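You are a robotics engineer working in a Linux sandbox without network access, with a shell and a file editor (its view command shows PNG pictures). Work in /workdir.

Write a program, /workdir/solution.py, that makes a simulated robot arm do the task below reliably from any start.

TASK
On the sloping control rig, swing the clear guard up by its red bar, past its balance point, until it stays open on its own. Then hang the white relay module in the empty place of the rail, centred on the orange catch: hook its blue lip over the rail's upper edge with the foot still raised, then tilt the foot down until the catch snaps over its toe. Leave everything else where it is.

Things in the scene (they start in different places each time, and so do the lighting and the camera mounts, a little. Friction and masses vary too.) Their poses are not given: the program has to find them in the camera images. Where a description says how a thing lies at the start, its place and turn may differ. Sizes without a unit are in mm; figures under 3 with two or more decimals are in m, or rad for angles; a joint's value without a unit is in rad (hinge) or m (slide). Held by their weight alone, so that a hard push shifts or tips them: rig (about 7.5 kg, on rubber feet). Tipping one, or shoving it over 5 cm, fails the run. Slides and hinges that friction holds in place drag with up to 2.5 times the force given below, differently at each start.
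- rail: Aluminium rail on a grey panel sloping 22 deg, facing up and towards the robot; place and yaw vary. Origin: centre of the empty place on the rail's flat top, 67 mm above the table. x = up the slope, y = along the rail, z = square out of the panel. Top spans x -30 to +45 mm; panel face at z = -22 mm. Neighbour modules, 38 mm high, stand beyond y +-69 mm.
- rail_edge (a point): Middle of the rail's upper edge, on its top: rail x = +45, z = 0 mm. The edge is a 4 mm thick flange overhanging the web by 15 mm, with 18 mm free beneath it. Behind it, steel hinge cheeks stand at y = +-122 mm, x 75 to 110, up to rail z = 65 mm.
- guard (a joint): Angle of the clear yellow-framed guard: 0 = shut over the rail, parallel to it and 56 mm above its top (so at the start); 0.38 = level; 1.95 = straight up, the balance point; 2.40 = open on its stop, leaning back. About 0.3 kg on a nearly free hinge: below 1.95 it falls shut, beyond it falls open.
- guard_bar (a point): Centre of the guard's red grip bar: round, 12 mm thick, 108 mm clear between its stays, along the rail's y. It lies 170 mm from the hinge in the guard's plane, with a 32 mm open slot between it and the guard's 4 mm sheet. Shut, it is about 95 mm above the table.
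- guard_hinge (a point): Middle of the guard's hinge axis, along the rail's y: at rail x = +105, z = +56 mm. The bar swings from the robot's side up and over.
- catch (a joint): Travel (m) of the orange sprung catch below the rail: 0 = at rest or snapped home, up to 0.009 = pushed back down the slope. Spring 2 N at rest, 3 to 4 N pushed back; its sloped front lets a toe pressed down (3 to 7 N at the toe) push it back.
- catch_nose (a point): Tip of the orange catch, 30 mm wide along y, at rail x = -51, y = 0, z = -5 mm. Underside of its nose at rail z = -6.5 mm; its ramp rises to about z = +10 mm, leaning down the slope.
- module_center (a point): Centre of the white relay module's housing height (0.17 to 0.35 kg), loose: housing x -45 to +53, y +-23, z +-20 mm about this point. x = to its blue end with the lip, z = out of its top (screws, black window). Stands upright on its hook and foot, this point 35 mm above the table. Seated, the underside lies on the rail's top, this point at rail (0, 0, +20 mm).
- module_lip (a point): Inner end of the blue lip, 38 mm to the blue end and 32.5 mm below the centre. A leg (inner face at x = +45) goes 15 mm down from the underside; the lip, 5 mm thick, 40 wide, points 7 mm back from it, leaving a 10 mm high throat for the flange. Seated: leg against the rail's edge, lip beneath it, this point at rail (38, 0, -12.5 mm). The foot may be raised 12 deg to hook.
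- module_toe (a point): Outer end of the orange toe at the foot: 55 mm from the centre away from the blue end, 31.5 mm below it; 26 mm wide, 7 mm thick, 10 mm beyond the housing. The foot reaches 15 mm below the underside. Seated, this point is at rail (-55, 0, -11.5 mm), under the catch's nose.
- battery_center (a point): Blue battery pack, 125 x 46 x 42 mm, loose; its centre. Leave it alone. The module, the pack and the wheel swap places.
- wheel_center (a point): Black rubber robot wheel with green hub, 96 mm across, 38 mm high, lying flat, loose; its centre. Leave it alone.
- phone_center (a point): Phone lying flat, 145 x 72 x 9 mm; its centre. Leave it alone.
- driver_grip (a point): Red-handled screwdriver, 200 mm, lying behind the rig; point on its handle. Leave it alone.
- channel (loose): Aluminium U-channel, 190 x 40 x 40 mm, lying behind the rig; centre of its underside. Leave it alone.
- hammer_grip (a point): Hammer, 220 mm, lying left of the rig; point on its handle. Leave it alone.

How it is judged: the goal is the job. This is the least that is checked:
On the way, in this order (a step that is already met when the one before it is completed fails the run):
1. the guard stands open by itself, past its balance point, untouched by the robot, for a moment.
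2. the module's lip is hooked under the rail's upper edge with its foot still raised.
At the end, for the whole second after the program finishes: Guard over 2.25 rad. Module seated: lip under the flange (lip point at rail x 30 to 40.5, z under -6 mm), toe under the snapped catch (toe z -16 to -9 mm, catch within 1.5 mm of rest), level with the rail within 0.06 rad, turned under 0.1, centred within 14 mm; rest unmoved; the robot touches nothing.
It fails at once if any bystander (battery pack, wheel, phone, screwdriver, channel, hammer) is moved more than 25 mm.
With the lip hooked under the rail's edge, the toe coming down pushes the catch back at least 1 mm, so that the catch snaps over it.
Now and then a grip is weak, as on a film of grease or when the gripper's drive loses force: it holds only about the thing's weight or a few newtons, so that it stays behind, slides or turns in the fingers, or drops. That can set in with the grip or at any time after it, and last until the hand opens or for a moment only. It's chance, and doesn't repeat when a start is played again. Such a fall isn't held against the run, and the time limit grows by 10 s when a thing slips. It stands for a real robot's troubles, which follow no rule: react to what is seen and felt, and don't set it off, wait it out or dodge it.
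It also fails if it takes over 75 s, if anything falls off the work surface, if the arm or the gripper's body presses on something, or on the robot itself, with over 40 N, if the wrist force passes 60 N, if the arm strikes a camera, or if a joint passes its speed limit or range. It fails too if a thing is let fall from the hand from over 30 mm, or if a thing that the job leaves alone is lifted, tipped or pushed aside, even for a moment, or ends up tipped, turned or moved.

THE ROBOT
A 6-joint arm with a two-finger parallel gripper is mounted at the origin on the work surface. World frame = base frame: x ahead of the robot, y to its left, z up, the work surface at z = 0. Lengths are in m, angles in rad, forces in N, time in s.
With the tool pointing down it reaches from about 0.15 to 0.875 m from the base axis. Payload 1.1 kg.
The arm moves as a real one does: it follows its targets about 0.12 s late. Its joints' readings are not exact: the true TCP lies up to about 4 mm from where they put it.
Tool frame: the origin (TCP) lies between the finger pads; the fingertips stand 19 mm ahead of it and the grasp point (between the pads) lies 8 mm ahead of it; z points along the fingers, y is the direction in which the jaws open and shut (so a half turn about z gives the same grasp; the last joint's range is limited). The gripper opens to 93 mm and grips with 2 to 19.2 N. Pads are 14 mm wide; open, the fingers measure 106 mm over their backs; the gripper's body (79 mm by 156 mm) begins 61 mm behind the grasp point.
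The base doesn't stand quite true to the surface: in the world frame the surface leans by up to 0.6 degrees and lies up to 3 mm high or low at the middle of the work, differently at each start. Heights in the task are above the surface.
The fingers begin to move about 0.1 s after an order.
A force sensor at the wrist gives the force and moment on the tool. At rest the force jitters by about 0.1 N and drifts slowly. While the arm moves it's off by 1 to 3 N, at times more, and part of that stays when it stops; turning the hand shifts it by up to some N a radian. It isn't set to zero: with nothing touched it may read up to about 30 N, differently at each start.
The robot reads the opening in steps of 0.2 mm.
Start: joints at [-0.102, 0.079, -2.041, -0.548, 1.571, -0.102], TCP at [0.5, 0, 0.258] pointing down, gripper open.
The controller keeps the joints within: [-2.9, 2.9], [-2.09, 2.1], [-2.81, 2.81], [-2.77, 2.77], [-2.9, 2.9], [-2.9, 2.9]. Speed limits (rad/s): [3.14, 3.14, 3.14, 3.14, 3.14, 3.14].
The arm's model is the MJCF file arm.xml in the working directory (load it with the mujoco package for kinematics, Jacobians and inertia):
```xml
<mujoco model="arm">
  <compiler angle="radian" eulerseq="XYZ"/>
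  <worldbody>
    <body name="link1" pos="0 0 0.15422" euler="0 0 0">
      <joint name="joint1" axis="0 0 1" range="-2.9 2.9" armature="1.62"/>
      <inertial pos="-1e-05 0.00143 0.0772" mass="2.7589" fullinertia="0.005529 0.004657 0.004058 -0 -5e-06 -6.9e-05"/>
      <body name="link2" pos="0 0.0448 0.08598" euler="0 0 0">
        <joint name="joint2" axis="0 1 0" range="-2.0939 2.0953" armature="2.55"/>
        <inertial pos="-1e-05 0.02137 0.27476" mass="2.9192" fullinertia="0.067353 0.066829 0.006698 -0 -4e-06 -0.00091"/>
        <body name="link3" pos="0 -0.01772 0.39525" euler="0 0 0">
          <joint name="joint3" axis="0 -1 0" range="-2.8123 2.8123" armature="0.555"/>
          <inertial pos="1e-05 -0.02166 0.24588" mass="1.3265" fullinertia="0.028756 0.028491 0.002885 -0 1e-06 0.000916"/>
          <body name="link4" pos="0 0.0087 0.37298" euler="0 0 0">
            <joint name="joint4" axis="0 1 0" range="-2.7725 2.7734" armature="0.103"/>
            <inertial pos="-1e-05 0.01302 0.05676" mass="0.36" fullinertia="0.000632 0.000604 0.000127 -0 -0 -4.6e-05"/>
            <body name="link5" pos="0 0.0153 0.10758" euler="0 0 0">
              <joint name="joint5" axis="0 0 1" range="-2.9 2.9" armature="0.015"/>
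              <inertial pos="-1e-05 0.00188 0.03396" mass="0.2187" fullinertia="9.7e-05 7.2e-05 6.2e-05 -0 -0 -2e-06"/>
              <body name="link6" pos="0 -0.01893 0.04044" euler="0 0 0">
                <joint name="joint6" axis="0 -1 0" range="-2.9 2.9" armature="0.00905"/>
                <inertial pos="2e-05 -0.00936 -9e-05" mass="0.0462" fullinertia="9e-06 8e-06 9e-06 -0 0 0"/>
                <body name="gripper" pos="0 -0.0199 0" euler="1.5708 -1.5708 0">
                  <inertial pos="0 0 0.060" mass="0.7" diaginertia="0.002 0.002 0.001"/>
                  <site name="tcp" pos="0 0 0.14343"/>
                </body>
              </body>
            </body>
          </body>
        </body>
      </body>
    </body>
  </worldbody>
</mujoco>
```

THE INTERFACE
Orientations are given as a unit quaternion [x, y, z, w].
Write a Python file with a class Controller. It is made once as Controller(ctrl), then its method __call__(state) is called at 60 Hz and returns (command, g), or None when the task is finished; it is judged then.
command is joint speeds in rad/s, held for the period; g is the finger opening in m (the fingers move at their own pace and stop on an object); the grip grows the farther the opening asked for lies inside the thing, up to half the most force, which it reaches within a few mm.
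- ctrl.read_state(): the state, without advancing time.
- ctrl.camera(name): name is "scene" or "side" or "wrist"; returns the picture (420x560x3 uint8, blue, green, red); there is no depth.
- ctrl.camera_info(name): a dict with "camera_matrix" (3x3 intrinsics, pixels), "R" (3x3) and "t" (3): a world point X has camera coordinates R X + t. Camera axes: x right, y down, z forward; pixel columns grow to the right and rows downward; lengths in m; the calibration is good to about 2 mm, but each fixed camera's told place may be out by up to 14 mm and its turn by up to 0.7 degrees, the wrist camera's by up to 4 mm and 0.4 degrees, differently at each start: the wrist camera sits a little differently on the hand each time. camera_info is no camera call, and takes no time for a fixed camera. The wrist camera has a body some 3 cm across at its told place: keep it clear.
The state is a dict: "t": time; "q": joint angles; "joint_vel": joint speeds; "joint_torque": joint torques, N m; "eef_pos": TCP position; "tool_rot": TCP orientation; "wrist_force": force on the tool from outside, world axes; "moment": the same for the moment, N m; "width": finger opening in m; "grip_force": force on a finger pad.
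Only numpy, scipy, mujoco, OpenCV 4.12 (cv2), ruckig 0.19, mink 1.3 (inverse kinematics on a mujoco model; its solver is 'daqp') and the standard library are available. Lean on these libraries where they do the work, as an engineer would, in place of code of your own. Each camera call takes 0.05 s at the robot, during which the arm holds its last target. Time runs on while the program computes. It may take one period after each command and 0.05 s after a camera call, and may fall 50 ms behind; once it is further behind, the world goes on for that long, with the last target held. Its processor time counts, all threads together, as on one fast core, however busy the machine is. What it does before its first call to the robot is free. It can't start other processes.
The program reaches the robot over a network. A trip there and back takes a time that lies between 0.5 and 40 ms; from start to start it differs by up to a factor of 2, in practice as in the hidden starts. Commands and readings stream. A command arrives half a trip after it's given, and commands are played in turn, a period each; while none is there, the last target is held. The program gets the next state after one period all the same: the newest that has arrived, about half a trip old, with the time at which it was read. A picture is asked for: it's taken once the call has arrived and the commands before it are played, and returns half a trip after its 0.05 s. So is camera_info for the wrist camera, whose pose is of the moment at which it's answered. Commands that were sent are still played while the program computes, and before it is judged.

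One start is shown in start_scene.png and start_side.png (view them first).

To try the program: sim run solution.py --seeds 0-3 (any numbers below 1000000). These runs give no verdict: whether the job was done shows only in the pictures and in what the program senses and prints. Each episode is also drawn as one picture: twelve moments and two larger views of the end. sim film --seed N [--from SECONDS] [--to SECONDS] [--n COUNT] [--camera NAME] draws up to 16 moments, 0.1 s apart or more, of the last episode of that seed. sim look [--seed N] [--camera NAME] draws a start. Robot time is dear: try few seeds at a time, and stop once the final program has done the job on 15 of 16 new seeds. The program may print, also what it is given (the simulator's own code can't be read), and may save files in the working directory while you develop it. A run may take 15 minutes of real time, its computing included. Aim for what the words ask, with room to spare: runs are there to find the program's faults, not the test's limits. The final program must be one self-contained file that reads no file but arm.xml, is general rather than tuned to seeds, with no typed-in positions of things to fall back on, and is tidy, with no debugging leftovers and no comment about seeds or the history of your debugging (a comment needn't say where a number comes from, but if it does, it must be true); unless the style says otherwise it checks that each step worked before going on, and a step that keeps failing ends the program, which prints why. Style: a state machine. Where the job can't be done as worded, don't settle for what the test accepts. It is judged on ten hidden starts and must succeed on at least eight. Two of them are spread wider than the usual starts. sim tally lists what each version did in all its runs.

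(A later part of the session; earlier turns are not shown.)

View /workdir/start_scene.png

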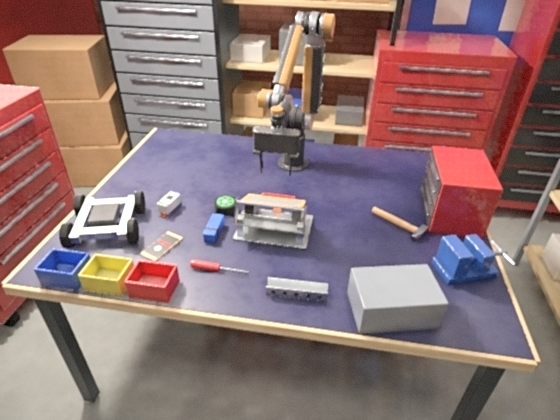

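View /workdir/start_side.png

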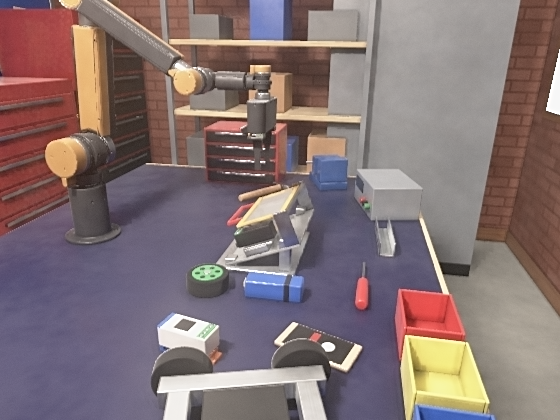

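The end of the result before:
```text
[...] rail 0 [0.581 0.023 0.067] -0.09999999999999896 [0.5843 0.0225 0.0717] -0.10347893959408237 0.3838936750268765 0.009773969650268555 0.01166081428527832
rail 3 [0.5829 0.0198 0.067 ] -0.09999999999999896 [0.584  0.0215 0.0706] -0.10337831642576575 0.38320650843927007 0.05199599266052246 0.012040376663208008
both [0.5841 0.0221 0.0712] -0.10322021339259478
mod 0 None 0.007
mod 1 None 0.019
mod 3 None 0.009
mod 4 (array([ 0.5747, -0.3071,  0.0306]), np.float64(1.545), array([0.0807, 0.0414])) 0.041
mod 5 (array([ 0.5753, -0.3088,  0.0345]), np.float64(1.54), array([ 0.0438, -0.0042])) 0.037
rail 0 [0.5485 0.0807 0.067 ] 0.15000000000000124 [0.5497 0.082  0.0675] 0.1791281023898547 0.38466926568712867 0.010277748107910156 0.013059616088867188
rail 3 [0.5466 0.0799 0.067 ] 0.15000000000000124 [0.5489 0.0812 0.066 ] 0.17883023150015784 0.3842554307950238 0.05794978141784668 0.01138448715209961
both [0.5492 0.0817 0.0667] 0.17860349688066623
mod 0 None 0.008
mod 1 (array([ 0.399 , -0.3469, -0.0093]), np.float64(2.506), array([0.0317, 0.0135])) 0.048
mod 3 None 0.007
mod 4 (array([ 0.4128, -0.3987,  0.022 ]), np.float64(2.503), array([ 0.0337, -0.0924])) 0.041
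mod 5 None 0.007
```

```bash
cd /workdir; cat > dev/d_ctrl.py <<'E'
DOWN = pose(roll=np.pi)
GRASP = shift(0, 0, 0.010) @ DOWN
HOOK_TILT = np.radians(13)

def hooked(tilt, ahead=0.0, above=0.0):
    return pose(RAIL_EDGE, pitch=-tilt) @ shift(ahead, 0, above) @ shift(*-THROAT)

class Controller:
    def __init__(self, ctrl):
        self.arm = Arm(ctrl)
        self.steps = self.run()
    def __call__(self, state):
        self.arm.sense(state)
        return next(self.steps, None)
    def say(self,*a): print(f"{self.arm.state['t']:5.1f}",*a)
    def aim(self, point, yaw, pitch, distance):
        tool = pose(point, yaw, pitch) @ DOWN
        return tool @ shift(*-apply(self.mount, np.array([0, -0.08, 1]) * distance))
    def on_bar(self, angle, slack=0.0):
        bar = apply(self.rail @ guard_frame(angle), [-BAR_REACH - slack, 0, 0])
        lean = np.interp(angle, [0, GUARD_STOP], [0.45, 0.15])
        return pose(bar, yaw_of(self.rail), lean) @ pose(yaw=-np.pi / 2) @ DOWN @ shift(z=-0.003)
    def rel(self,m):
        v=to_vector(inv(self.rail)@m); return np.round(v[:3]*1000,1),np.round(v[3:],3),'lip',np.round(apply(inv(self.rail)@m,LIP)*1000,1),'toe',np.round(apply(inv(self.rail)@m,TOE)*1000,1)
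    def run(self):
        arm=self.arm
        v=yield from arm.look(0.1)
        self.mount=inv(v.tool)@v.camera
        r=spot_rail(v); views=[v]
        for dy,pitch,d in ((0,.3,.3),(0,.7,.27),(-np.pi/2,.45,.3)):
            yield from arm.move(self.aim(apply(r,[0.015,0,.056]),yaw_of(r)+dy,pitch,d))
            v=yield from arm.look(); views.append(v); r=fit_rail([v],r); self.say(r[:3,3],yaw_of(r))
        self.rail=r=fit_rail(views,r); self.say(r[:3,3],yaw_of(r))
        arm.opening=.032
        yield from arm.move(self.on_bar(0)@shift(z=-.05))
        yield from arm.look()
        yield from arm.zero_force(.2)
        yield from arm.move(self.on_bar(0),.08,until=lambda:np.linalg.norm(arm.force)>6)
        yield from arm.fingers(0.)
        yield from arm.look(0)
        self.say('bar',arm.width,arm.force,arm.state['grip_force'])
        slack=0
        def path(s):
            nonlocal slack
            a=s*2.36; f=-arm.force@(self.rail@guard_frame(a))[:3,0]
            slack=np.clip(slack+.0015*DT*(f-np.clip(f,-2.5,2.5)),-.012,.012)
            return self.on_bar(a,slack)
        yield from arm.follow(path,1/3.2,.5,until=lambda:arm.width<.006)
        self.say('swung',arm.width,arm.force,slack)
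        yield from arm.look(.2)
        yield from arm.fingers(.036)
        yield from arm.move(arm.target@shift(z=-.05),.15)
        yield from arm.move(self.aim(apply(r,[0.07,0,.056]),yaw_of(r),.65,.38))
        v=yield from arm.look(); A=np.arange(0,2.6,.02); sc=guard_scores(v,[r@guard_frame(a) for a in A]); self.say('guard',A[sc.argmax()],sc.max())
        yield from arm.move(r@shift(0,0,.08)@GRASP)
        yield from arm.look()
        yield from arm.move(shift(-.04,0,.08)@arm.target)
        yield from arm.move(self.aim([.48,-.27,.055],0,.32,.45))
        v=yield from arm.look(); m=find_module(v)
        def table(v,m): return pose(v.at_height(v.project(apply(m,[0,0,.02])),.055)-[0,0,.02],yaw_of(m))
        m=table(v,m); self.say('module',m[:3,3],yaw_of(m))
        arm.opening=.07
        yield from arm.move(shift(z=.06)@m@GRASP)
        v=yield from arm.look(); m=find_module(v); self.say('module',m[:3,3],yaw_of(m),m[2,:2]); m=table(v,m)
        yield from arm.zero_force(.1)
        yield from arm.move(m@GRASP,.1)
        v=yield from arm.look(); self.say('before',to_vector(inv(find_module(v))@v.tool@DOWN))
        yield from arm.fingers(.03)
        yield from arm.move(shift(z=.065)@arm.target,.15)
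        v=yield from arm.look(); g=inv(find_module(v))@v.tool; self.say('held',to_vector(g@DOWN),arm.width,arm.force)
        front=pose(r[:3,3],yaw_of(r))@shift(-.19,0,.04)
        yield from arm.move(front@shift(y=-.2)@g,.25)
        yield from arm.move(front@g,.25)
        yield from arm.move(r@hooked(HOOK_TILT,-.1,.035)@g,.25)
        yield from arm.move(r@hooked(HOOK_TILT,.014,.03)@g,.25)
        v=yield from arm.look(); m=find_module(v); g=inv(m)@v.tool; self.say('held',to_vector(g@DOWN),self.rel(m))
        yield from arm.move(r@hooked(HOOK_TILT,.014,.007)@g,.06)
        yield from arm.zero_force()
        H=r@hooked(HOOK_TILT)
        ok=yield from arm.feel(-H[:3,2],.014,2.,.006)
        v=yield from arm.look(); m=find_module(v); g=inv(m)@v.tool; self.say('touch',ok,arm.force,to_vector(g@DOWN),self.rel(m))
        yield from arm.move(shift(*H[:3,2]*.0015)@arm.target,.02)
        yield from arm.zero_force()
        ok=yield from arm.feel(-H[:3,0],.022,2.5,.008)
        v=yield from arm.look(); m=find_module(v); g=inv(m)@v.tool; self.say('hook',ok,arm.force,to_vector(g@DOWN),self.rel(m))
        P=m@shift(*THROAT); T0=arm.target; tilt=-pitch_of(inv(r)@m)
        ok=yield from arm.follow(lambda s:shift(*-r[:3,2]*.0015*min(1,4*s))@P@pose(pitch=s*tilt)@inv(P)@T0,.5,until=lambda:np.linalg.norm(arm.force)>22)
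        v=yield from arm.look(); m=find_module(v); g=inv(m)@v.tool; self.say('tilt',ok,arm.force,to_vector(g@DOWN),self.rel(m))
        ok=yield from arm.feel(-r[:3,2],.008,16,.006)
        v=yield from arm.look(); m=find_module(v); g=inv(m)@v.tool; self.say('press',ok,arm.force,to_vector(g@DOWN),self.rel(m))
        yield from arm.fingers(.07)
        v=yield from arm.look(0); m=find_module(v); self.say('free',self.rel(m))
        yield from arm.move(arm.target@shift(z=-.06),.15)
        v=yield from arm.look(); m=find_module(v); self.say('end',self.rel(m))
E
cat > dev/e_log.py <<'E'

import pickle as _pk, os as _os
np.set_printoptions(precision=4,suppress=True,linewidth=200)
_C=Controller; _shots=[]; _vi=View.__init__; _now=[0]
def _init(s,image,info,tool): _shots.append((_now[0],image,info,tool)); _vi(s,image,info,tool)
View.__init__=_init
class Controller(_C):
    log=None
    def __call__(s,st):
        if s.log is None: s.log=[]; _shots.clear(); s.id='%05d'%int(abs(s.arm.ctrl.camera_info('side')['t'][0])*1e7%1e5); print('id',s.id)
        _now[0]=st['t']; r=None
        try: r=_C.__call__(s,st)
        finally:
            s.log.append((st,s.arm.target,s.arm.force))
            if r is None: _pk.dump((_shots,s.log,getattr(s,'rail',None)),open(f'data/run_{s.id}.pkl','wb'))
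        return r
E
cat > dev/build.sh <<'E'
cd /workdir; cat dev/a_head.py dev/b_vision.py dev/c_arm.py dev/d_ctrl.py > solution.py; cat solution.py dev/e_log.py > dev/logged.py
E
sh dev/build.sh; sim run dev/logged.py --seeds 0
```

```text
seed 0: ran (42.69 s, 0.12 s of it while the program computed)
  peaks (forces smoothed over 0.04 s; joint_speed as a share of its limit): {'wrist_N': 16.3, 'joint_speed': 0.54}
  printed:
    id 95257
      1.2 [0.5839 0.0222 0.071 ] -0.10343434382486745
      2.7 [0.5842 0.0219 0.0703] -0.10407417174588592
      4.7 [0.5859 0.0252 0.0704] -0.10158203713008496
      4.7 [0.5841 0.0221 0.0708] -0.1029082279192721
      8.3 bar 0.011542 [ 5.4709 -0.2052  0.7368] 9.599294364452362
     12.2 swung 0.011542 [-0.6896 -5.229  -0.9544] 0.004010898849023973
     15.5 guard 2.38 0.6997463
     19.5 module [ 0.5749 -0.3088  0.035 ] 1.5493811500713282
     21.4 module [ 0.5784 -0.3118  0.0375] 1.536296169844616 [0.0145 0.01  ]
     22.9 before [-0.0021 -0.0009  0.0072 -0.003   0.0166  0.001 ]
     24.6 held [-0.0022  0.0022  0.0072 -0.0059  0.014  -0.0095] 0.045969 [ 0.0437 -0.38   -2.6825]
     29.6 held [-0.0024  0.0021  0.0072 -0.0049  0.0149 -0.0093] (array([27. ,  0.1, 56.3]), array([-0.001,  0.224, -0.   ]), 'lip', array([56.9,  0. , 16.2]), 'toe', array([-33.6,   0.1,  37.8]))
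     32.5 touch True [-0.2486  0.1948  3.3959] [-0.0023  0.0021  0.0072 -0.0035  0.0218 -0.0101] (array([21. ,  0.1, 27.5]), array([-0.001,  0.216,  0.001]), 'lip', array([ 51.1,   0.1, -12.4]), 'toe', array([-39.5,   0. ,   8.5]))
     35.7 hook True [ 1.3844 -0.5789  0.2558] [-0.0023  0.0021  0.0073 -0.006   0.0181 -0.0088] (array([ 7.9,  0. , 32.7]), array([ 0.001,  0.22 , -0.001]), 'lip', array([37.9,  0. , -7.3]), 'toe', array([-52.6,   0.1,  14. ]))
     38.6 tilt False [-1.2548  0.0464  1.997 ] [-0.0021  0.0021  0.007  -0.0078  0.0303 -0.0066] (array([ 1.8,  0.2, 20.8]), array([ 0.003, -0.009, -0.003]), 'lip', array([ 40.1,   0.2, -11.3]), 'toe', array([-52.9,   0.4, -11.1]))
     39.5 press True [-0.6978  0.3935  5.3604] [-0.002   0.0022  0.0069 -0.0062  0.0258 -0.0099] (array([ 3.5,  0.2, 20.7]), array([ 0.002, -0.009,  0.   ]), 'lip', array([ 41.8,   0.2, -11.5]), 'toe', array([-51.2,   0.2, -11.3]))
     40.0 free (array([ 0.8,  0.1, 20.7]), array([ 0.005, -0.011, -0.   ]), 'lip', array([ 39.1,   0.3, -11.3]), 'toe', array([-53.9,   0.3, -11.4]))
     41.3 end (array([-3.3,  0.8, 19.1]), array([ 0.027,  0.112, -0.007]), 'lip', array([ 30.8,   1.4, -17.4]), 'toe', array([-61.5,   1.9,  -6. ]))
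seed 0 drawn, picture: /workdir/pics/film_6_0.png
1 run
```

```bash
cd /workdir; cat > dev/show.py <<'E'
import pickle,sys,cv2,numpy as np
sh,log,r=pickle.load(open(f'data/run_{sys.argv[1]}.pkl','rb'))
idx=[int(a) for a in sys.argv[2:]] or range(len(sh)); ims=[]
for i in idx:
    im=sh[i][1].copy(); cv2.putText(im,f'{i} t={sh[i][0]:.1f}',(5,20),0,.7,(0,255,255),2); ims.append(im)
n=4 if len(ims)>9 else 3
while len(ims)%n: ims.append(0*ims[0])
cv2.imwrite('m.png',np.vstack([np.hstack(ims[i:i+n]) for i in range(0,len(ims),n)]))
E
cat > dev/trace.py <<'E'
import pickle,sys,numpy as np
np.set_printoptions(precision=1,suppress=True,linewidth=200,floatmode='fixed',sign=' ')
sh,log,r=pickle.load(open(f'data/run_{sys.argv[1]}.pkl','rb')); a,b,n=map(float,sys.argv[2:5]); R=r[:3,:3]
for st,T,f in [l for l in log if a<=l[0]['t']<=b][::int(n)]:
    print('%.2f'%st['t'],'tgt',(T[:3,3]-r[:3,3])@R*1e3,'act',(st['eef_pos']-r[:3,3])@R*1e3,'F',f@R,'M',st['moment']@R*100,'w %.1f g %.1f'%(st['width']*1e3,st['grip_force']))
E
python dev/show.py 95257; python dev/trace.py 95257 6.8 12.5 10;  python dev/trace.py 95257 30.5 40 5
```

View /workdir/m.png

View /workdir/pics/film_6_0.png

```text
6.81 tgt [-68.6   0.1 107.8] act [-67.6   0.2 109.4] F [-0.0  0.0 -0.0] M [ 11.8  29.3   4.4] w 32.0 g 0.0
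6.97 tgt [-68.1   0.1 101.1] act [-68.4   0.2 107.1] F [-0.3 -0.1  0.4] M [ 11.4  31.5   4.2] w 32.0 g 0.0
7.14 tgt [-67.3   0.0  88.9] act [-67.3   0.2  99.0] F [-0.1  0.2  0.9] M [ 12.8  31.4   3.8] w 32.0 g 0.0
7.31 tgt [-66.4   0.0  75.6] act [-66.4   0.1  86.1] F [-0.2 -0.3 -0.1] M [ 11.5  29.6   3.5] w 32.0 g 0.0
7.47 tgt [-65.6   0.0  64.5] act [-65.5   0.1  72.9] F [-0.3  0.4 -0.0] M [ 11.8  28.7   3.1] w 32.0 g 0.0
7.64 tgt [-65.2   0.0  59.4] act [-64.9   0.0  63.2] F [-0.3  0.0 -0.4] M [ 11.8  30.1   3.8] w 32.0 g 0.0
7.81 tgt [-65.2   0.0  59.0] act [-64.4   0.0  59.7] F [ 0.0  0.2 -0.3] M [ 12.4  29.7   4.1] w 32.0 g 0.0
7.97 tgt [-65.2   0.0  59.0] act [-63.4   0.1  59.9] F [ 4.3  0.1 -0.6] M [  15.8 -234.5    5.9] w 13.9 g 8.8
8.14 tgt [-65.2   0.0  59.0] act [-62.1   0.0  60.2] F [ 4.8  0.3 -1.3] M [ 15.6 -49.5   3.7] w 11.5 g 9.6
8.36 tgt [-64.9   0.0  59.1] act [-62.1   0.0  60.2] F [ 5.3  0.3 -1.3] M [ 16.5 -54.1   4.5] w 11.5 g 9.6
8.53 tgt [-63.9   0.0  62.7] act [-62.2   0.0  60.2] F [ 7.0  0.6 -1.6] M [ 18.4 -83.3   4.1] w 11.5 g 9.6
8.69 tgt [-62.7   0.0  73.0] act [-62.1   0.0  64.3] F [ 4.0 -0.2 -2.4] M [ 18.6 -33.0   3.7] w 11.5 g 9.6
8.86 tgt [-59.8   0.0  89.9] act [-61.4  -0.0  76.2] F [ 3.0  0.9 -3.4] M [ 27.1 -13.6   3.2] w 11.5 g 9.6
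9.03 tgt [-54.7   0.0 109.6] act [-58.7  -0.1  93.6] F [ 1.9  0.6 -2.4] M [ 28.6  13.9   3.3] w 11.5 g 9.6
9.19 tgt [-47.1   0.0 128.8] act [-53.6  -0.2 113.3] F [ 3.8  0.3 -3.8] M [ 19.7 -20.7   1.8] w 11.5 g 9.6
9.36 tgt [-36.9   0.0 146.6] act [-46.2  -0.2 131.8] F [ 2.0 -0.1 -3.7] M [  5.3  17.0   2.0] w 11.5 g 9.6
9.53 tgt [-25.0   0.0 163.3] act [-37.4  -0.3 148.6] F [-2.7 -0.8 -1.4] M [-4.5 80.8  2.2] w 11.5 g 9.6
9.69 tgt [-11.5   0.0 178.8] act [-26.9  -0.4 164.2] F [-7.8 -2.2  3.4] M [-16.2 187.0   3.4] w 11.5 g 9.6
9.86 tgt [   2.6    0.0  194.1] act [-14.0  -0.5 179.4] F [-12.1  -2.4   8.1] M [-28.5 234.5   4.7] w 11.5 g 9.6
10.03 tgt [  19.1    0.0  207.2] act [  2.7  -0.6 195.4] F [-5.9 -1.3  1.7] M [-25.1 103.5   5.6] w 11.5 g 9.6
10.19 tgt [  37.7    0.0  217.3] act [ 20.5  -0.7 208.2] F [-8.1 -2.1  7.7] M [-37.5 177.9   5.3] w 11.5 g 9.6
10.36 tgt [  57.3    0.0  225.7] act [ 39.6  -0.9 219.0] F [-0.7 -2.8 -3.6] M [-27.9  29.9   5.6] w 11.5 g 9.6
10.53 tgt [  78.2    0.0  230.3] act [ 60.1  -1.1 227.1] F [-2.7 -3.4  2.3] M [-38.6  83.4   6.2] w 11.5 g 9.6
10.69 tgt [  99.4    0.0  232.7] act [ 82.0  -1.2 232.4] F [-1.5 -3.5  3.5] M [-36.5  69.6   6.8] w 11.5 g 9.6
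10.86 tgt [ 120.8    0.0  232.3] act [103.2  -1.2 234.1] F [-2.4 -3.6  2.8] M [-35.3  69.2   7.6] w 11.5 g 9.6
11.03 tgt [ 142.0    0.0  229.1] act [124.5  -1.3 233.0] F [-1.4 -3.3  1.7] M [-37.2  52.7   6.7] w 11.5 g 9.6
11.19 tgt [ 162.6    0.0  223.3] act [145.6  -1.4 229.2] F [-2.1 -2.6  0.9] M [-36.8  44.1   7.8] w 11.5 g 9.6
11.36 tgt [ 182.4    0.0  215.1] act [166.0  -1.5 222.9] F [-1.4 -3.3  0.7] M [-36.0  38.6   9.1] w 11.5 g 9.6
11.53 tgt [ 201.0    0.0  204.5] act [185.6  -1.6 214.1] F [-1.2 -2.9 -0.3] M [-34.2  35.3   9.5] w 11.5 g 9.6
11.69 tgt [ 216.2    0.0  193.3] act [203.7  -1.6 203.1] F [-0.1 -3.7  0.8] M [-33.9  29.5  10.4] w 11.5 g 9.6
11.86 tgt [ 225.3    0.0  185.3] act [217.5  -1.7 192.3] F [-0.3 -3.4  0.6] M [-34.1  20.5  10.5] w 11.5 g 9.6
12.03 tgt [ 228.9    0.0  181.8] act [225.9  -1.6 184.9] F [-0.4 -4.6 -0.7] M [-56.8  26.8  15.0] w 11.5 g 9.6
12.19 tgt [ 229.2    0.0  181.5] act [228.9  -1.5 182.1] F [-0.8 -5.4 -1.0] M [-76.0  28.7  22.5] w 11.5 g 9.6
12.36 tgt [ 229.2    0.0  181.5] act [229.1  -1.5 181.9] F [-1.2 -5.5 -1.0] M [-78.4  32.2  23.4] w 11.5 g 9.6
30.51 tgt [ 20.2   2.1  40.8] act [ 21.2   2.1  41.4] F [ 1.2  1.3 -3.4] M [10.6 12.4 -2.7] w 46.0 g 9.6
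30.59 tgt [ 20.2   2.1  40.8] act [ 21.3   2.1  41.5] F [ 1.3  1.1 -3.2] M [10.1 13.1 -1.6] w 46.0 g 9.6
30.68 tgt [ 20.2   2.1  40.8] act [ 21.3   2.1  41.5] F [ 1.4  1.2 -3.2] M [10.2 14.3 -2.9] w 46.0 g 9.6
30.76 tgt [ 20.2   2.1  40.8] act [ 21.3   2.1  41.5] F [ 1.3  1.2 -3.2] M [ 9.2 11.7 -1.9] w 46.0 g 9.6
30.84 tgt [ 20.2   2.1  40.8] act [ 21.3   2.1  41.5] F [-0.0  0.0  0.1] M [ 9.8 13.2 -3.0] w 46.0 g 9.6
30.93 tgt [ 20.1   2.1  40.5] act [ 21.3   2.1  41.5] F [-0.1  0.0  0.1] M [11.1 13.2 -2.9] w 46.0 g 9.6
31.01 tgt [ 20.0   2.1  40.0] act [ 21.4   2.1  41.5] F [ 0.1 -0.0  0.1] M [ 9.5 10.2 -2.4] w 46.0 g 9.6
31.09 tgt [ 19.9   2.1  39.6] act [ 21.2   2.1  41.1] F [-0.1 -0.1  0.0] M [10.2 12.0 -2.5] w 46.0 g 9.6
31.18 tgt [ 19.8   2.1  39.1] act [ 21.0   2.1  40.5] F [-0.0  0.2  0.1] M [ 9.7 12.5 -2.0] w 46.0 g 9.6
31.26 tgt [ 19.7   2.1  38.6] act [ 20.8   2.1  39.9] F [ 0.0  0.2 -0.2] M [11.3 12.1 -1.9] w 46.0 g 9.6
31.34 tgt [ 19.5   2.1  38.1] act [ 20.7   2.1  39.4] F [-0.0  0.1 -0.2] M [10.1 13.5 -2.7] w 46.0 g 9.6
31.43 tgt [ 19.4   2.1  37.6] act [ 20.7   2.1  39.0] F [-0.1  0.0  0.1] M [10.1 12.6 -3.0] w 46.0 g 9.6
31.51 tgt [ 19.3   2.1  37.1] act [ 20.6   2.1  38.5] F [-0.2  0.1  0.2] M [10.0 14.2 -2.8] w 46.0 g 9.6
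31.59 tgt [ 19.2   2.1  36.6] act [ 20.5   2.2  38.0] F [-0.3 -0.0  0.2] M [10.4 14.2 -2.4] w 46.0 g 9.6
31.68 tgt [ 19.1   2.1  36.1] act [ 20.3   2.2  37.5] F [-0.3  0.1  0.1] M [10.2 12.9 -1.5] w 46.0 g 9.6
31.76 tgt [ 19.0   2.1  35.7] act [ 20.2   2.2  37.0] F [-0.3  0.2  0.2] M [ 9.8 15.0 -1.7] w 46.0 g 9.6
31.84 tgt [ 18.9   2.1  35.2] act [ 20.1   2.2  36.5] F [-0.1  0.2  0.2] M [ 9.6 14.0 -2.8] w 46.0 g 9.6
31.93 tgt [ 18.8   2.1  34.7] act [ 20.0   2.2  36.0] F [-0.1  0.0 -0.1] M [10.3 13.5 -2.0] w 46.0 g 9.6
32.01 tgt [ 18.6   2.1  34.2] act [ 19.9   2.2  35.5] F [-0.2  0.1  0.2] M [10.9 14.0 -2.4] w 46.0 g 9.6
32.09 tgt [ 18.5   2.1  33.7] act [ 20.1   2.2  35.3] F [-0.1  0.2  1.6] M [12.0 15.2 -2.3] w 46.0 g 9.6
32.17 tgt [ 18.7   2.1  34.6] act [ 20.3   2.2  35.0] F [-0.2 -0.0  3.1] M [12.0 18.6 -2.1] w 46.0 g 9.6
32.26 tgt [ 18.7   2.1  34.6] act [ 20.4   2.2  35.0] F [-0.2  0.0  3.2] M [13.0 15.8 -2.0] w 46.0 g 9.6
32.34 tgt [ 18.7   2.1  34.6] act [ 20.3   2.2  35.0] F [ 0.2 -0.1  3.1] M [14.4  6.6 -2.6] w 46.0 g 9.6
32.42 tgt [ 18.7   2.1  34.6] act [ 20.3   2.2  35.0] F [ 0.8  0.3  3.4] M [16.4 -3.0 -3.0] w 46.0 g 9.6
32.57 tgt [ 18.7   2.1  34.6] act [ 20.3   2.2  35.0] F [ 1.4  0.1  3.2] M [ 16.0 -16.1  -3.4] w 46.0 g 9.6
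32.65 tgt [ 18.8   2.1  34.8] act [ 20.2   2.2  34.9] F [ 1.6 -0.1  3.4] M [ 16.0 -15.9  -3.4] w 46.0 g 9.6
32.73 tgt [ 18.9   2.1  35.3] act [ 20.1   2.2  35.1] F [ 1.3  0.1  2.9] M [14.3 -9.6 -2.7] w 46.0 g 9.6
32.82 tgt [ 19.0   2.1  35.8] act [ 20.0   2.2  35.3] F [ 0.6 -0.1  2.0] M [12.3  1.8 -2.7] w 46.0 g 9.6
32.90 tgt [ 19.1   2.1  36.0] act [ 19.8   2.2  35.6] F [ 0.0 -0.0  0.8] M [11.1 11.3 -2.6] w 46.0 g 9.6
32.98 tgt [ 19.1   2.1  36.0] act [ 19.5   2.2  35.8] F [-0.4 -0.1  0.3] M [11.2 14.7 -0.3] w 46.0 g 9.6
33.07 tgt [ 19.1   2.1  36.0] act [ 19.6   2.2  36.1] F [-0.3  0.1  0.4] M [11.3 13.0 -2.6] w 46.0 g 9.6
33.15 tgt [ 19.1   2.1  36.0] act [ 19.7   2.2  36.2] F [-0.1  0.3  0.3] M [10.0 13.7 -2.4] w 46.0 g 9.6
33.23 tgt [ 19.1   2.1  36.0] act [ 19.8   2.1  36.3] F [-0.1  0.1  0.4] M [10.7 12.4 -1.9] w 46.0 g 9.6
33.32 tgt [ 19.1   2.1  36.0] act [ 19.8   2.0  36.4] F [-0.2  0.1  0.2] M [10.8 12.5 -2.8] w 46.0 g 9.6
33.40 tgt [ 19.1   2.1  36.0] act [ 19.9   2.0  36.4] F [-0.0  0.1 -0.1] M [10.2 13.6 -2.2] w 46.0 g 9.6
33.48 tgt [ 18.7   2.1  36.1] act [ 19.9   2.0  36.5] F [-0.1  0.1  0.1] M [11.2 13.4 -1.8] w 46.0 g 9.6
33.57 tgt [ 18.0   2.1  36.3] act [ 19.9   2.0  36.6] F [ 0.0  0.0 -0.1] M [ 9.2 12.1 -1.5] w 46.0 g 9.6
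33.65 tgt [ 17.4   2.1  36.4] act [ 19.4   1.9  36.7] F [ 0.1  0.2 -0.3] M [10.8 12.8 -2.9] w 46.0 g 9.6
33.73 tgt [ 16.7   2.1  36.6] act [ 18.8   1.9  36.9] F [ 0.0  0.2 -0.2] M [ 9.2 13.9 -2.4] w 46.0 g 9.6
33.82 tgt [ 16.1   2.1  36.7] act [ 18.1   1.9  37.0] F [ 0.2 -0.0 -0.2] M [10.7 14.0 -0.8] w 46.0 g 9.6
33.90 tgt [ 15.4   2.1  36.9] act [ 17.5   1.8  37.2] F [ 0.1 -0.2  0.1] M [ 9.6 12.8 -1.6] w 46.0 g 9.6
33.98 tgt [ 14.8   2.1  37.0] act [ 16.9   1.8  37.3] F [-0.1 -0.3 -0.0] M [ 8.3 13.4 -2.9] w 46.0 g 9.6
34.07 tgt [ 14.1   2.1  37.2] act [ 16.2   1.7  37.5] F [-0.2 -0.2 -0.2] M [10.4 14.4 -3.2] w 46.0 g 9.6
34.15 tgt [ 13.5   2.1  37.3] act [ 15.6   1.7  37.6] F [ 0.1 -0.1 -0.1] M [10.4 13.1 -2.6] w 46.0 g 9.6
34.23 tgt [ 12.8   2.1  37.5] act [ 15.0   1.6  37.8] F [-0.1 -0.1 -0.3] M [ 9.4 13.6 -1.8] w 46.0 g 9.6
34.32 tgt [ 12.2   2.1  37.6] act [ 14.3   1.6  37.9] F [-0.1 -0.1 -0.3] M [10.7 13.9 -3.4] w 46.0 g 9.6
34.40 tgt [ 11.5   2.1  37.8] act [ 13.7   1.7  38.1] F [ 0.2 -0.3 -0.3] M [ 9.6 11.7 -2.4] w 46.0 g 9.6
34.48 tgt [ 10.9   2.1  37.9] act [ 13.0   1.9  38.2] F [ 0.1 -0.2 -0.3] M [10.3 13.5 -1.3] w 46.0 g 9.6
34.57 tgt [ 10.2   2.1  38.1] act [ 12.3   2.0  38.4] F [-0.1 -0.1  0.2] M [ 9.2 12.8 -1.1] w 46.0 g 9.6
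34.65 tgt [  9.6   2.1  38.2] act [ 11.7   2.1  38.5] F [ 0.0  0.1  0.0] M [10.2 11.6 -2.5] w 46.0 g 9.6
34.73 tgt [  8.9   2.1  38.4] act [ 11.0   2.1  38.7] F [ 0.1  0.0  0.1] M [ 9.8 12.6 -1.8] w 46.0 g 9.6
34.82 tgt [  8.3   2.1  38.5] act [ 10.4   2.1  38.8] F [ 0.1  0.1 -0.1] M [10.0 12.6 -1.9] w 46.0 g 9.6
34.90 tgt [  7.6   2.1  38.7] act [  9.7   2.1  39.0] F [-0.1  0.1 -0.1] M [ 9.5 13.2 -3.4] w 46.0 g 9.6
34.98 tgt [  7.0   2.1  38.8] act [  9.1   2.1  39.1] F [ 0.0 -0.1 -0.5] M [10.9 11.8 -2.4] w 46.0 g 9.6
35.07 tgt [  6.3   2.1  39.0] act [  8.4   2.1  39.3] F [-0.1  0.0 -0.6] M [ 9.7 13.3 -1.7] w 46.0 g 9.6
35.15 tgt [  5.7   2.1  39.1] act [  7.8   2.2  39.4] F [ 0.2 -0.1 -0.6] M [ 8.3 12.8 -1.7] w 46.0 g 9.6
35.23 tgt [  5.0   2.1  39.3] act [  7.3   2.1  39.6] F [ 0.4  0.1 -0.8] M [10.0 -8.2 -2.8] w 46.0 g 9.6
35.32 tgt [  4.4   2.1  39.4] act [  7.2   2.1  40.0] F [ 1.7 -0.0 -1.2] M [ 10.3 -32.0  -2.1] w 46.0 g 9.6
35.40 tgt [  6.2   2.1  39.0] act [  7.2   2.1  40.4] F [ 3.5 -0.1 -2.1] M [  9.9 -55.4  -2.5] w 46.0 g 9.6
35.48 tgt [  6.2   2.1  39.0] act [  7.2   2.1  40.3] F [ 2.8 -0.3 -1.6] M [  9.5 -41.6  -1.6] w 46.0 g 9.6
35.57 tgt [  6.2   2.1  39.0] act [  7.3   2.1  40.3] F [ 1.9 -0.4 -0.3] M [  7.4 -23.5  -2.2] w 46.0 g 9.6
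35.65 tgt [  6.2   2.1  39.0] act [  7.3   2.1  40.3] F [ 1.6 -0.4 -0.3] M [  6.9 -20.1  -1.6] w 46.0 g 9.6
35.78 tgt [  6.2   2.1  39.0] act [  7.4   2.1  40.2] F [ 1.1 -0.4 -0.2] M [  8.3 -10.9  -1.3] w 46.0 g 9.6
35.87 tgt [  6.2   2.1  38.8] act [  7.3   2.1  40.0] F [ 1.0 -0.2 -0.1] M [  8.6 -14.5  -1.4] w 46.0 g 9.6
35.95 tgt [  6.0   2.1  38.6] act [  7.3   2.1  39.7] F [ 1.1 -0.2  0.1] M [ 7.7 -3.5 -2.2] w 46.0 g 9.6
36.03 tgt [  5.8   2.1  38.1] act [  7.5   2.1  39.4] F [ 0.1 -0.2  0.3] M [10.4 11.6 -4.5] w 46.0 g 9.6
36.12 tgt [  5.5   2.1  37.6] act [  7.3   2.2  39.0] F [ 0.1 -0.1  0.2] M [10.5 14.4 -1.6] w 46.0 g 9.6
36.20 tgt [  5.2   2.1  37.0] act [  6.9   2.2  38.5] F [ 0.1 -0.1 -0.1] M [ 9.7 15.1 -0.4] w 46.0 g 9.6
36.28 tgt [  4.9   2.1  36.3] act [  6.5   2.2  37.8] F [-0.3 -0.0 -0.3] M [11.0 15.7 -2.2] w 46.0 g 9.6
36.37 tgt [  4.6   2.1  35.7] act [  6.1   2.2  37.2] F [-0.4 -0.4 -0.1] M [10.1 18.1 -1.6] w 46.0 g 9.6
36.45 tgt [  4.3   2.1  35.1] act [  5.9   2.2  36.6] F [-0.5 -0.0  0.3] M [11.2 18.4 -1.6] w 46.0 g 9.6
36.53 tgt [  4.0   2.1  34.7] act [  5.7   2.2  36.1] F [ 0.2 -0.0  0.6] M [12.7 18.9 -0.0] w 46.0 g 9.6
36.62 tgt [  3.7   2.1  34.3] act [  5.4   2.2  35.6] F [-0.2  0.3  1.4] M [12.0 20.9 -0.4] w 46.0 g 9.6
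36.70 tgt [  3.4   2.1  33.9] act [  5.4   2.2  35.3] F [ 0.2 -0.0  1.3] M [11.8 13.7 -1.8] w 46.0 g 9.6
36.78 tgt [  3.1   2.1  33.5] act [  5.3   2.2  35.0] F [ 1.0 -0.1  1.4] M [11.0  5.9 -1.4] w 46.0 g 9.6
36.87 tgt [  2.8   2.1  33.1] act [  5.3   2.1  34.8] F [ 1.9 -0.1  2.1] M [11.1  0.1 -0.1] w 46.0 g 9.6
36.95 tgt [  2.5   2.1  32.7] act [  4.9   2.1  34.3] F [ 2.3  0.5  1.7] M [ 10.6   0.3   0.5] w 46.0 g 9.6
37.03 tgt [  2.3   2.1  32.2] act [  4.5   2.1  33.9] F [ 2.4 -0.1  1.8] M [ 9.5 -2.3  0.4] w 46.0 g 9.6
37.12 tgt [  2.0   2.1  31.8] act [  4.2   2.1  33.4] F [ 2.4 -0.3  2.5] M [10.2 -4.1 -0.4] w 46.0 g 9.6
37.20 tgt [  1.7   2.1  31.4] act [  3.8   2.1  33.0] F [ 2.6 -0.5  2.8] M [ 9.0 -6.1 -0.2] w 46.0 g 9.6
37.28 tgt [  1.4   2.1  31.0] act [  3.5   2.1  32.6] F [ 2.8 -0.5  2.9] M [  8.3 -10.3   0.1] w 46.0 g 9.6
37.37 tgt [  1.2   2.1  30.6] act [  2.9   2.1  31.9] F [ 3.0 -0.1  1.3] M [ 10.8 -29.3   0.6] w 46.0 g 9.6
37.45 tgt [  0.9   2.1  30.1] act [  2.6   2.1  31.4] F [ 2.9 -0.2  1.9] M [ 12.4 -24.0   0.9] w 46.0 g 9.6
37.53 tgt [  0.7   2.1  29.7] act [  2.3   2.1  31.0] F [ 2.8 -0.5  1.9] M [ 11.5 -23.5  -0.8] w 46.0 g 9.6
37.62 tgt [  0.4   2.1  29.3] act [  2.0   2.1  30.6] F [ 2.6 -0.3  1.7] M [  9.3 -23.9   1.0] w 46.0 g 9.6
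37.70 tgt [  0.2   2.1  28.9] act [  1.8   2.1  30.2] F [ 2.7 -0.4  2.4] M [ 11.1 -23.1   1.4] w 46.0 g 9.6
37.78 tgt [-0.1  2.1 28.4] act [  1.5   2.1  29.7] F [ 2.8 -0.5  2.5] M [  9.8 -22.9   0.8] w 46.0 g 9.6
37.87 tgt [-0.3  2.1 28.1] act [  1.2   2.1  29.3] F [ 2.7 -0.2  2.8] M [ 10.0 -23.3   0.5] w 46.0 g 9.6
37.95 tgt [-0.4  2.1 27.8] act [  0.6   2.2  28.7] F [ 2.2 -0.0  2.3] M [ 11.1 -15.7   0.0] w 46.0 g 9.6
38.03 tgt [-0.5  2.1 27.7] act [  0.1   2.2  28.2] F [ 0.9  0.1  2.9] M [ 15.3  12.1   1.3] w 46.0 g 9.6
38.12 tgt [-0.5  2.1 27.6] act [-0.4  2.3 27.9] F [ 0.4 -0.2  3.1] M [ 14.1  19.5   0.9] w 46.0 g 9.6
38.20 tgt [-0.5  2.1 27.6] act [-0.4  2.3 27.8] F [-0.3 -0.5  3.8] M [ 13.3  35.8   1.0] w 46.0 g 9.6
38.28 tgt [-0.5  2.1 27.6] act [-0.4  2.3 27.8] F [-0.7 -0.5  3.4] M [ 13.3  42.7   2.7] w 46.0 g 9.6
38.37 tgt [-0.5  2.1 27.6] act [-0.4  2.3 27.8] F [-0.6 -0.4  3.0] M [ 14.6  45.0   2.7] w 46.0 g 9.6
38.45 tgt [-0.5  2.1 27.6] act [-0.4  2.3 27.8] F [-0.6 -0.3  2.7] M [ 16.5  44.5   2.6] w 46.0 g 9.6
38.58 tgt [-0.5  2.1 27.6] act [-0.3  2.2 27.9] F [-0.4 -0.1  2.3] M [ 17.8  41.7   2.3] w 46.0 g 9.6
38.67 tgt [-0.5  2.1 27.3] act [-0.3  2.2 27.9] F [-0.4  0.0  1.8] M [ 18.9  39.9   2.6] w 46.0 g 9.6
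38.75 tgt [-0.5  2.1 26.8] act [-0.3  2.2 27.8] F [-0.6  0.0  2.8] M [ 16.9  50.9   3.1] w 46.0 g 9.6
38.83 tgt [-0.5  2.1 26.3] act [  0.0   2.3  27.8] F [-1.7 -0.3  6.1] M [ 18.9  68.3   4.3] w 46.0 g 9.6
38.92 tgt [-0.5  2.1 25.8] act [  0.5   2.3  27.8] F [-2.6 -0.6  9.9] M [ 26.0  90.6   5.9] w 46.0 g 9.6
39.00 tgt [-0.5  2.1 25.3] act [  1.0   2.3  27.7] F [-3.2 -0.2 12.2] M [  25.2  101.8    6.2] w 46.0 g 9.6
39.08 tgt [-0.5  2.1 24.8] act [  1.3   2.3  27.6] F [-3.8 -0.6 14.7] M [  18.9  110.2    6.2] w 46.0 g 9.6
39.17 tgt [-0.5  2.1 27.3] act [  1.7   2.4  27.5] F [-5.1 -0.1 17.8] M [  20.1  130.2    5.3] w 46.0 g 9.6
39.25 tgt [-0.5  2.1 27.3] act [  1.7   2.4  27.6] F [-1.8  0.5 10.4] M [ 31.4  37.1   2.1] w 46.0 g 9.6
39.33 tgt [-0.5  2.1 27.3] act [  1.5   2.4  27.6] F [ 1.2  0.6  5.4] M [28.6 14.0 -1.4] w 46.0 g 9.6
39.42 tgt [-0.5  2.1 27.3] act [  1.5   2.4  27.6] F [ 1.5  0.4  5.5] M [25.9 11.1 -0.9] w 46.0 g 9.6
39.55 tgt [-0.5  2.1 27.3] act [  1.3   2.3  27.6] F [ 1.1  0.4  4.4] M [ 24.2  12.4   0.5] w 46.0 g 9.6
39.63 tgt [-0.5  2.1 27.3] act [  0.7   2.1  27.4] F [ 1.4  0.4  3.1] M [ 10.8  22.3   0.3] w 49.4 g 0.0
39.72 tgt [-0.5  2.1 27.3] act [  0.0   2.1  27.2] F [ 0.9  0.1  2.3] M [  9.2  21.5   1.6] w 65.1 g 0.0
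39.80 tgt [-0.5  2.1 27.3] act [-0.0  2.1 27.2] F [ 0.7  0.1  2.2] M [ 11.7  20.8   1.7] w 69.1 g 0.0
39.88 tgt [-0.5  2.1 27.3] act [  0.1   2.1  27.4] F [ 0.8  0.1  2.3] M [ 11.5  21.3   2.9] w 69.8 g 0.0
```

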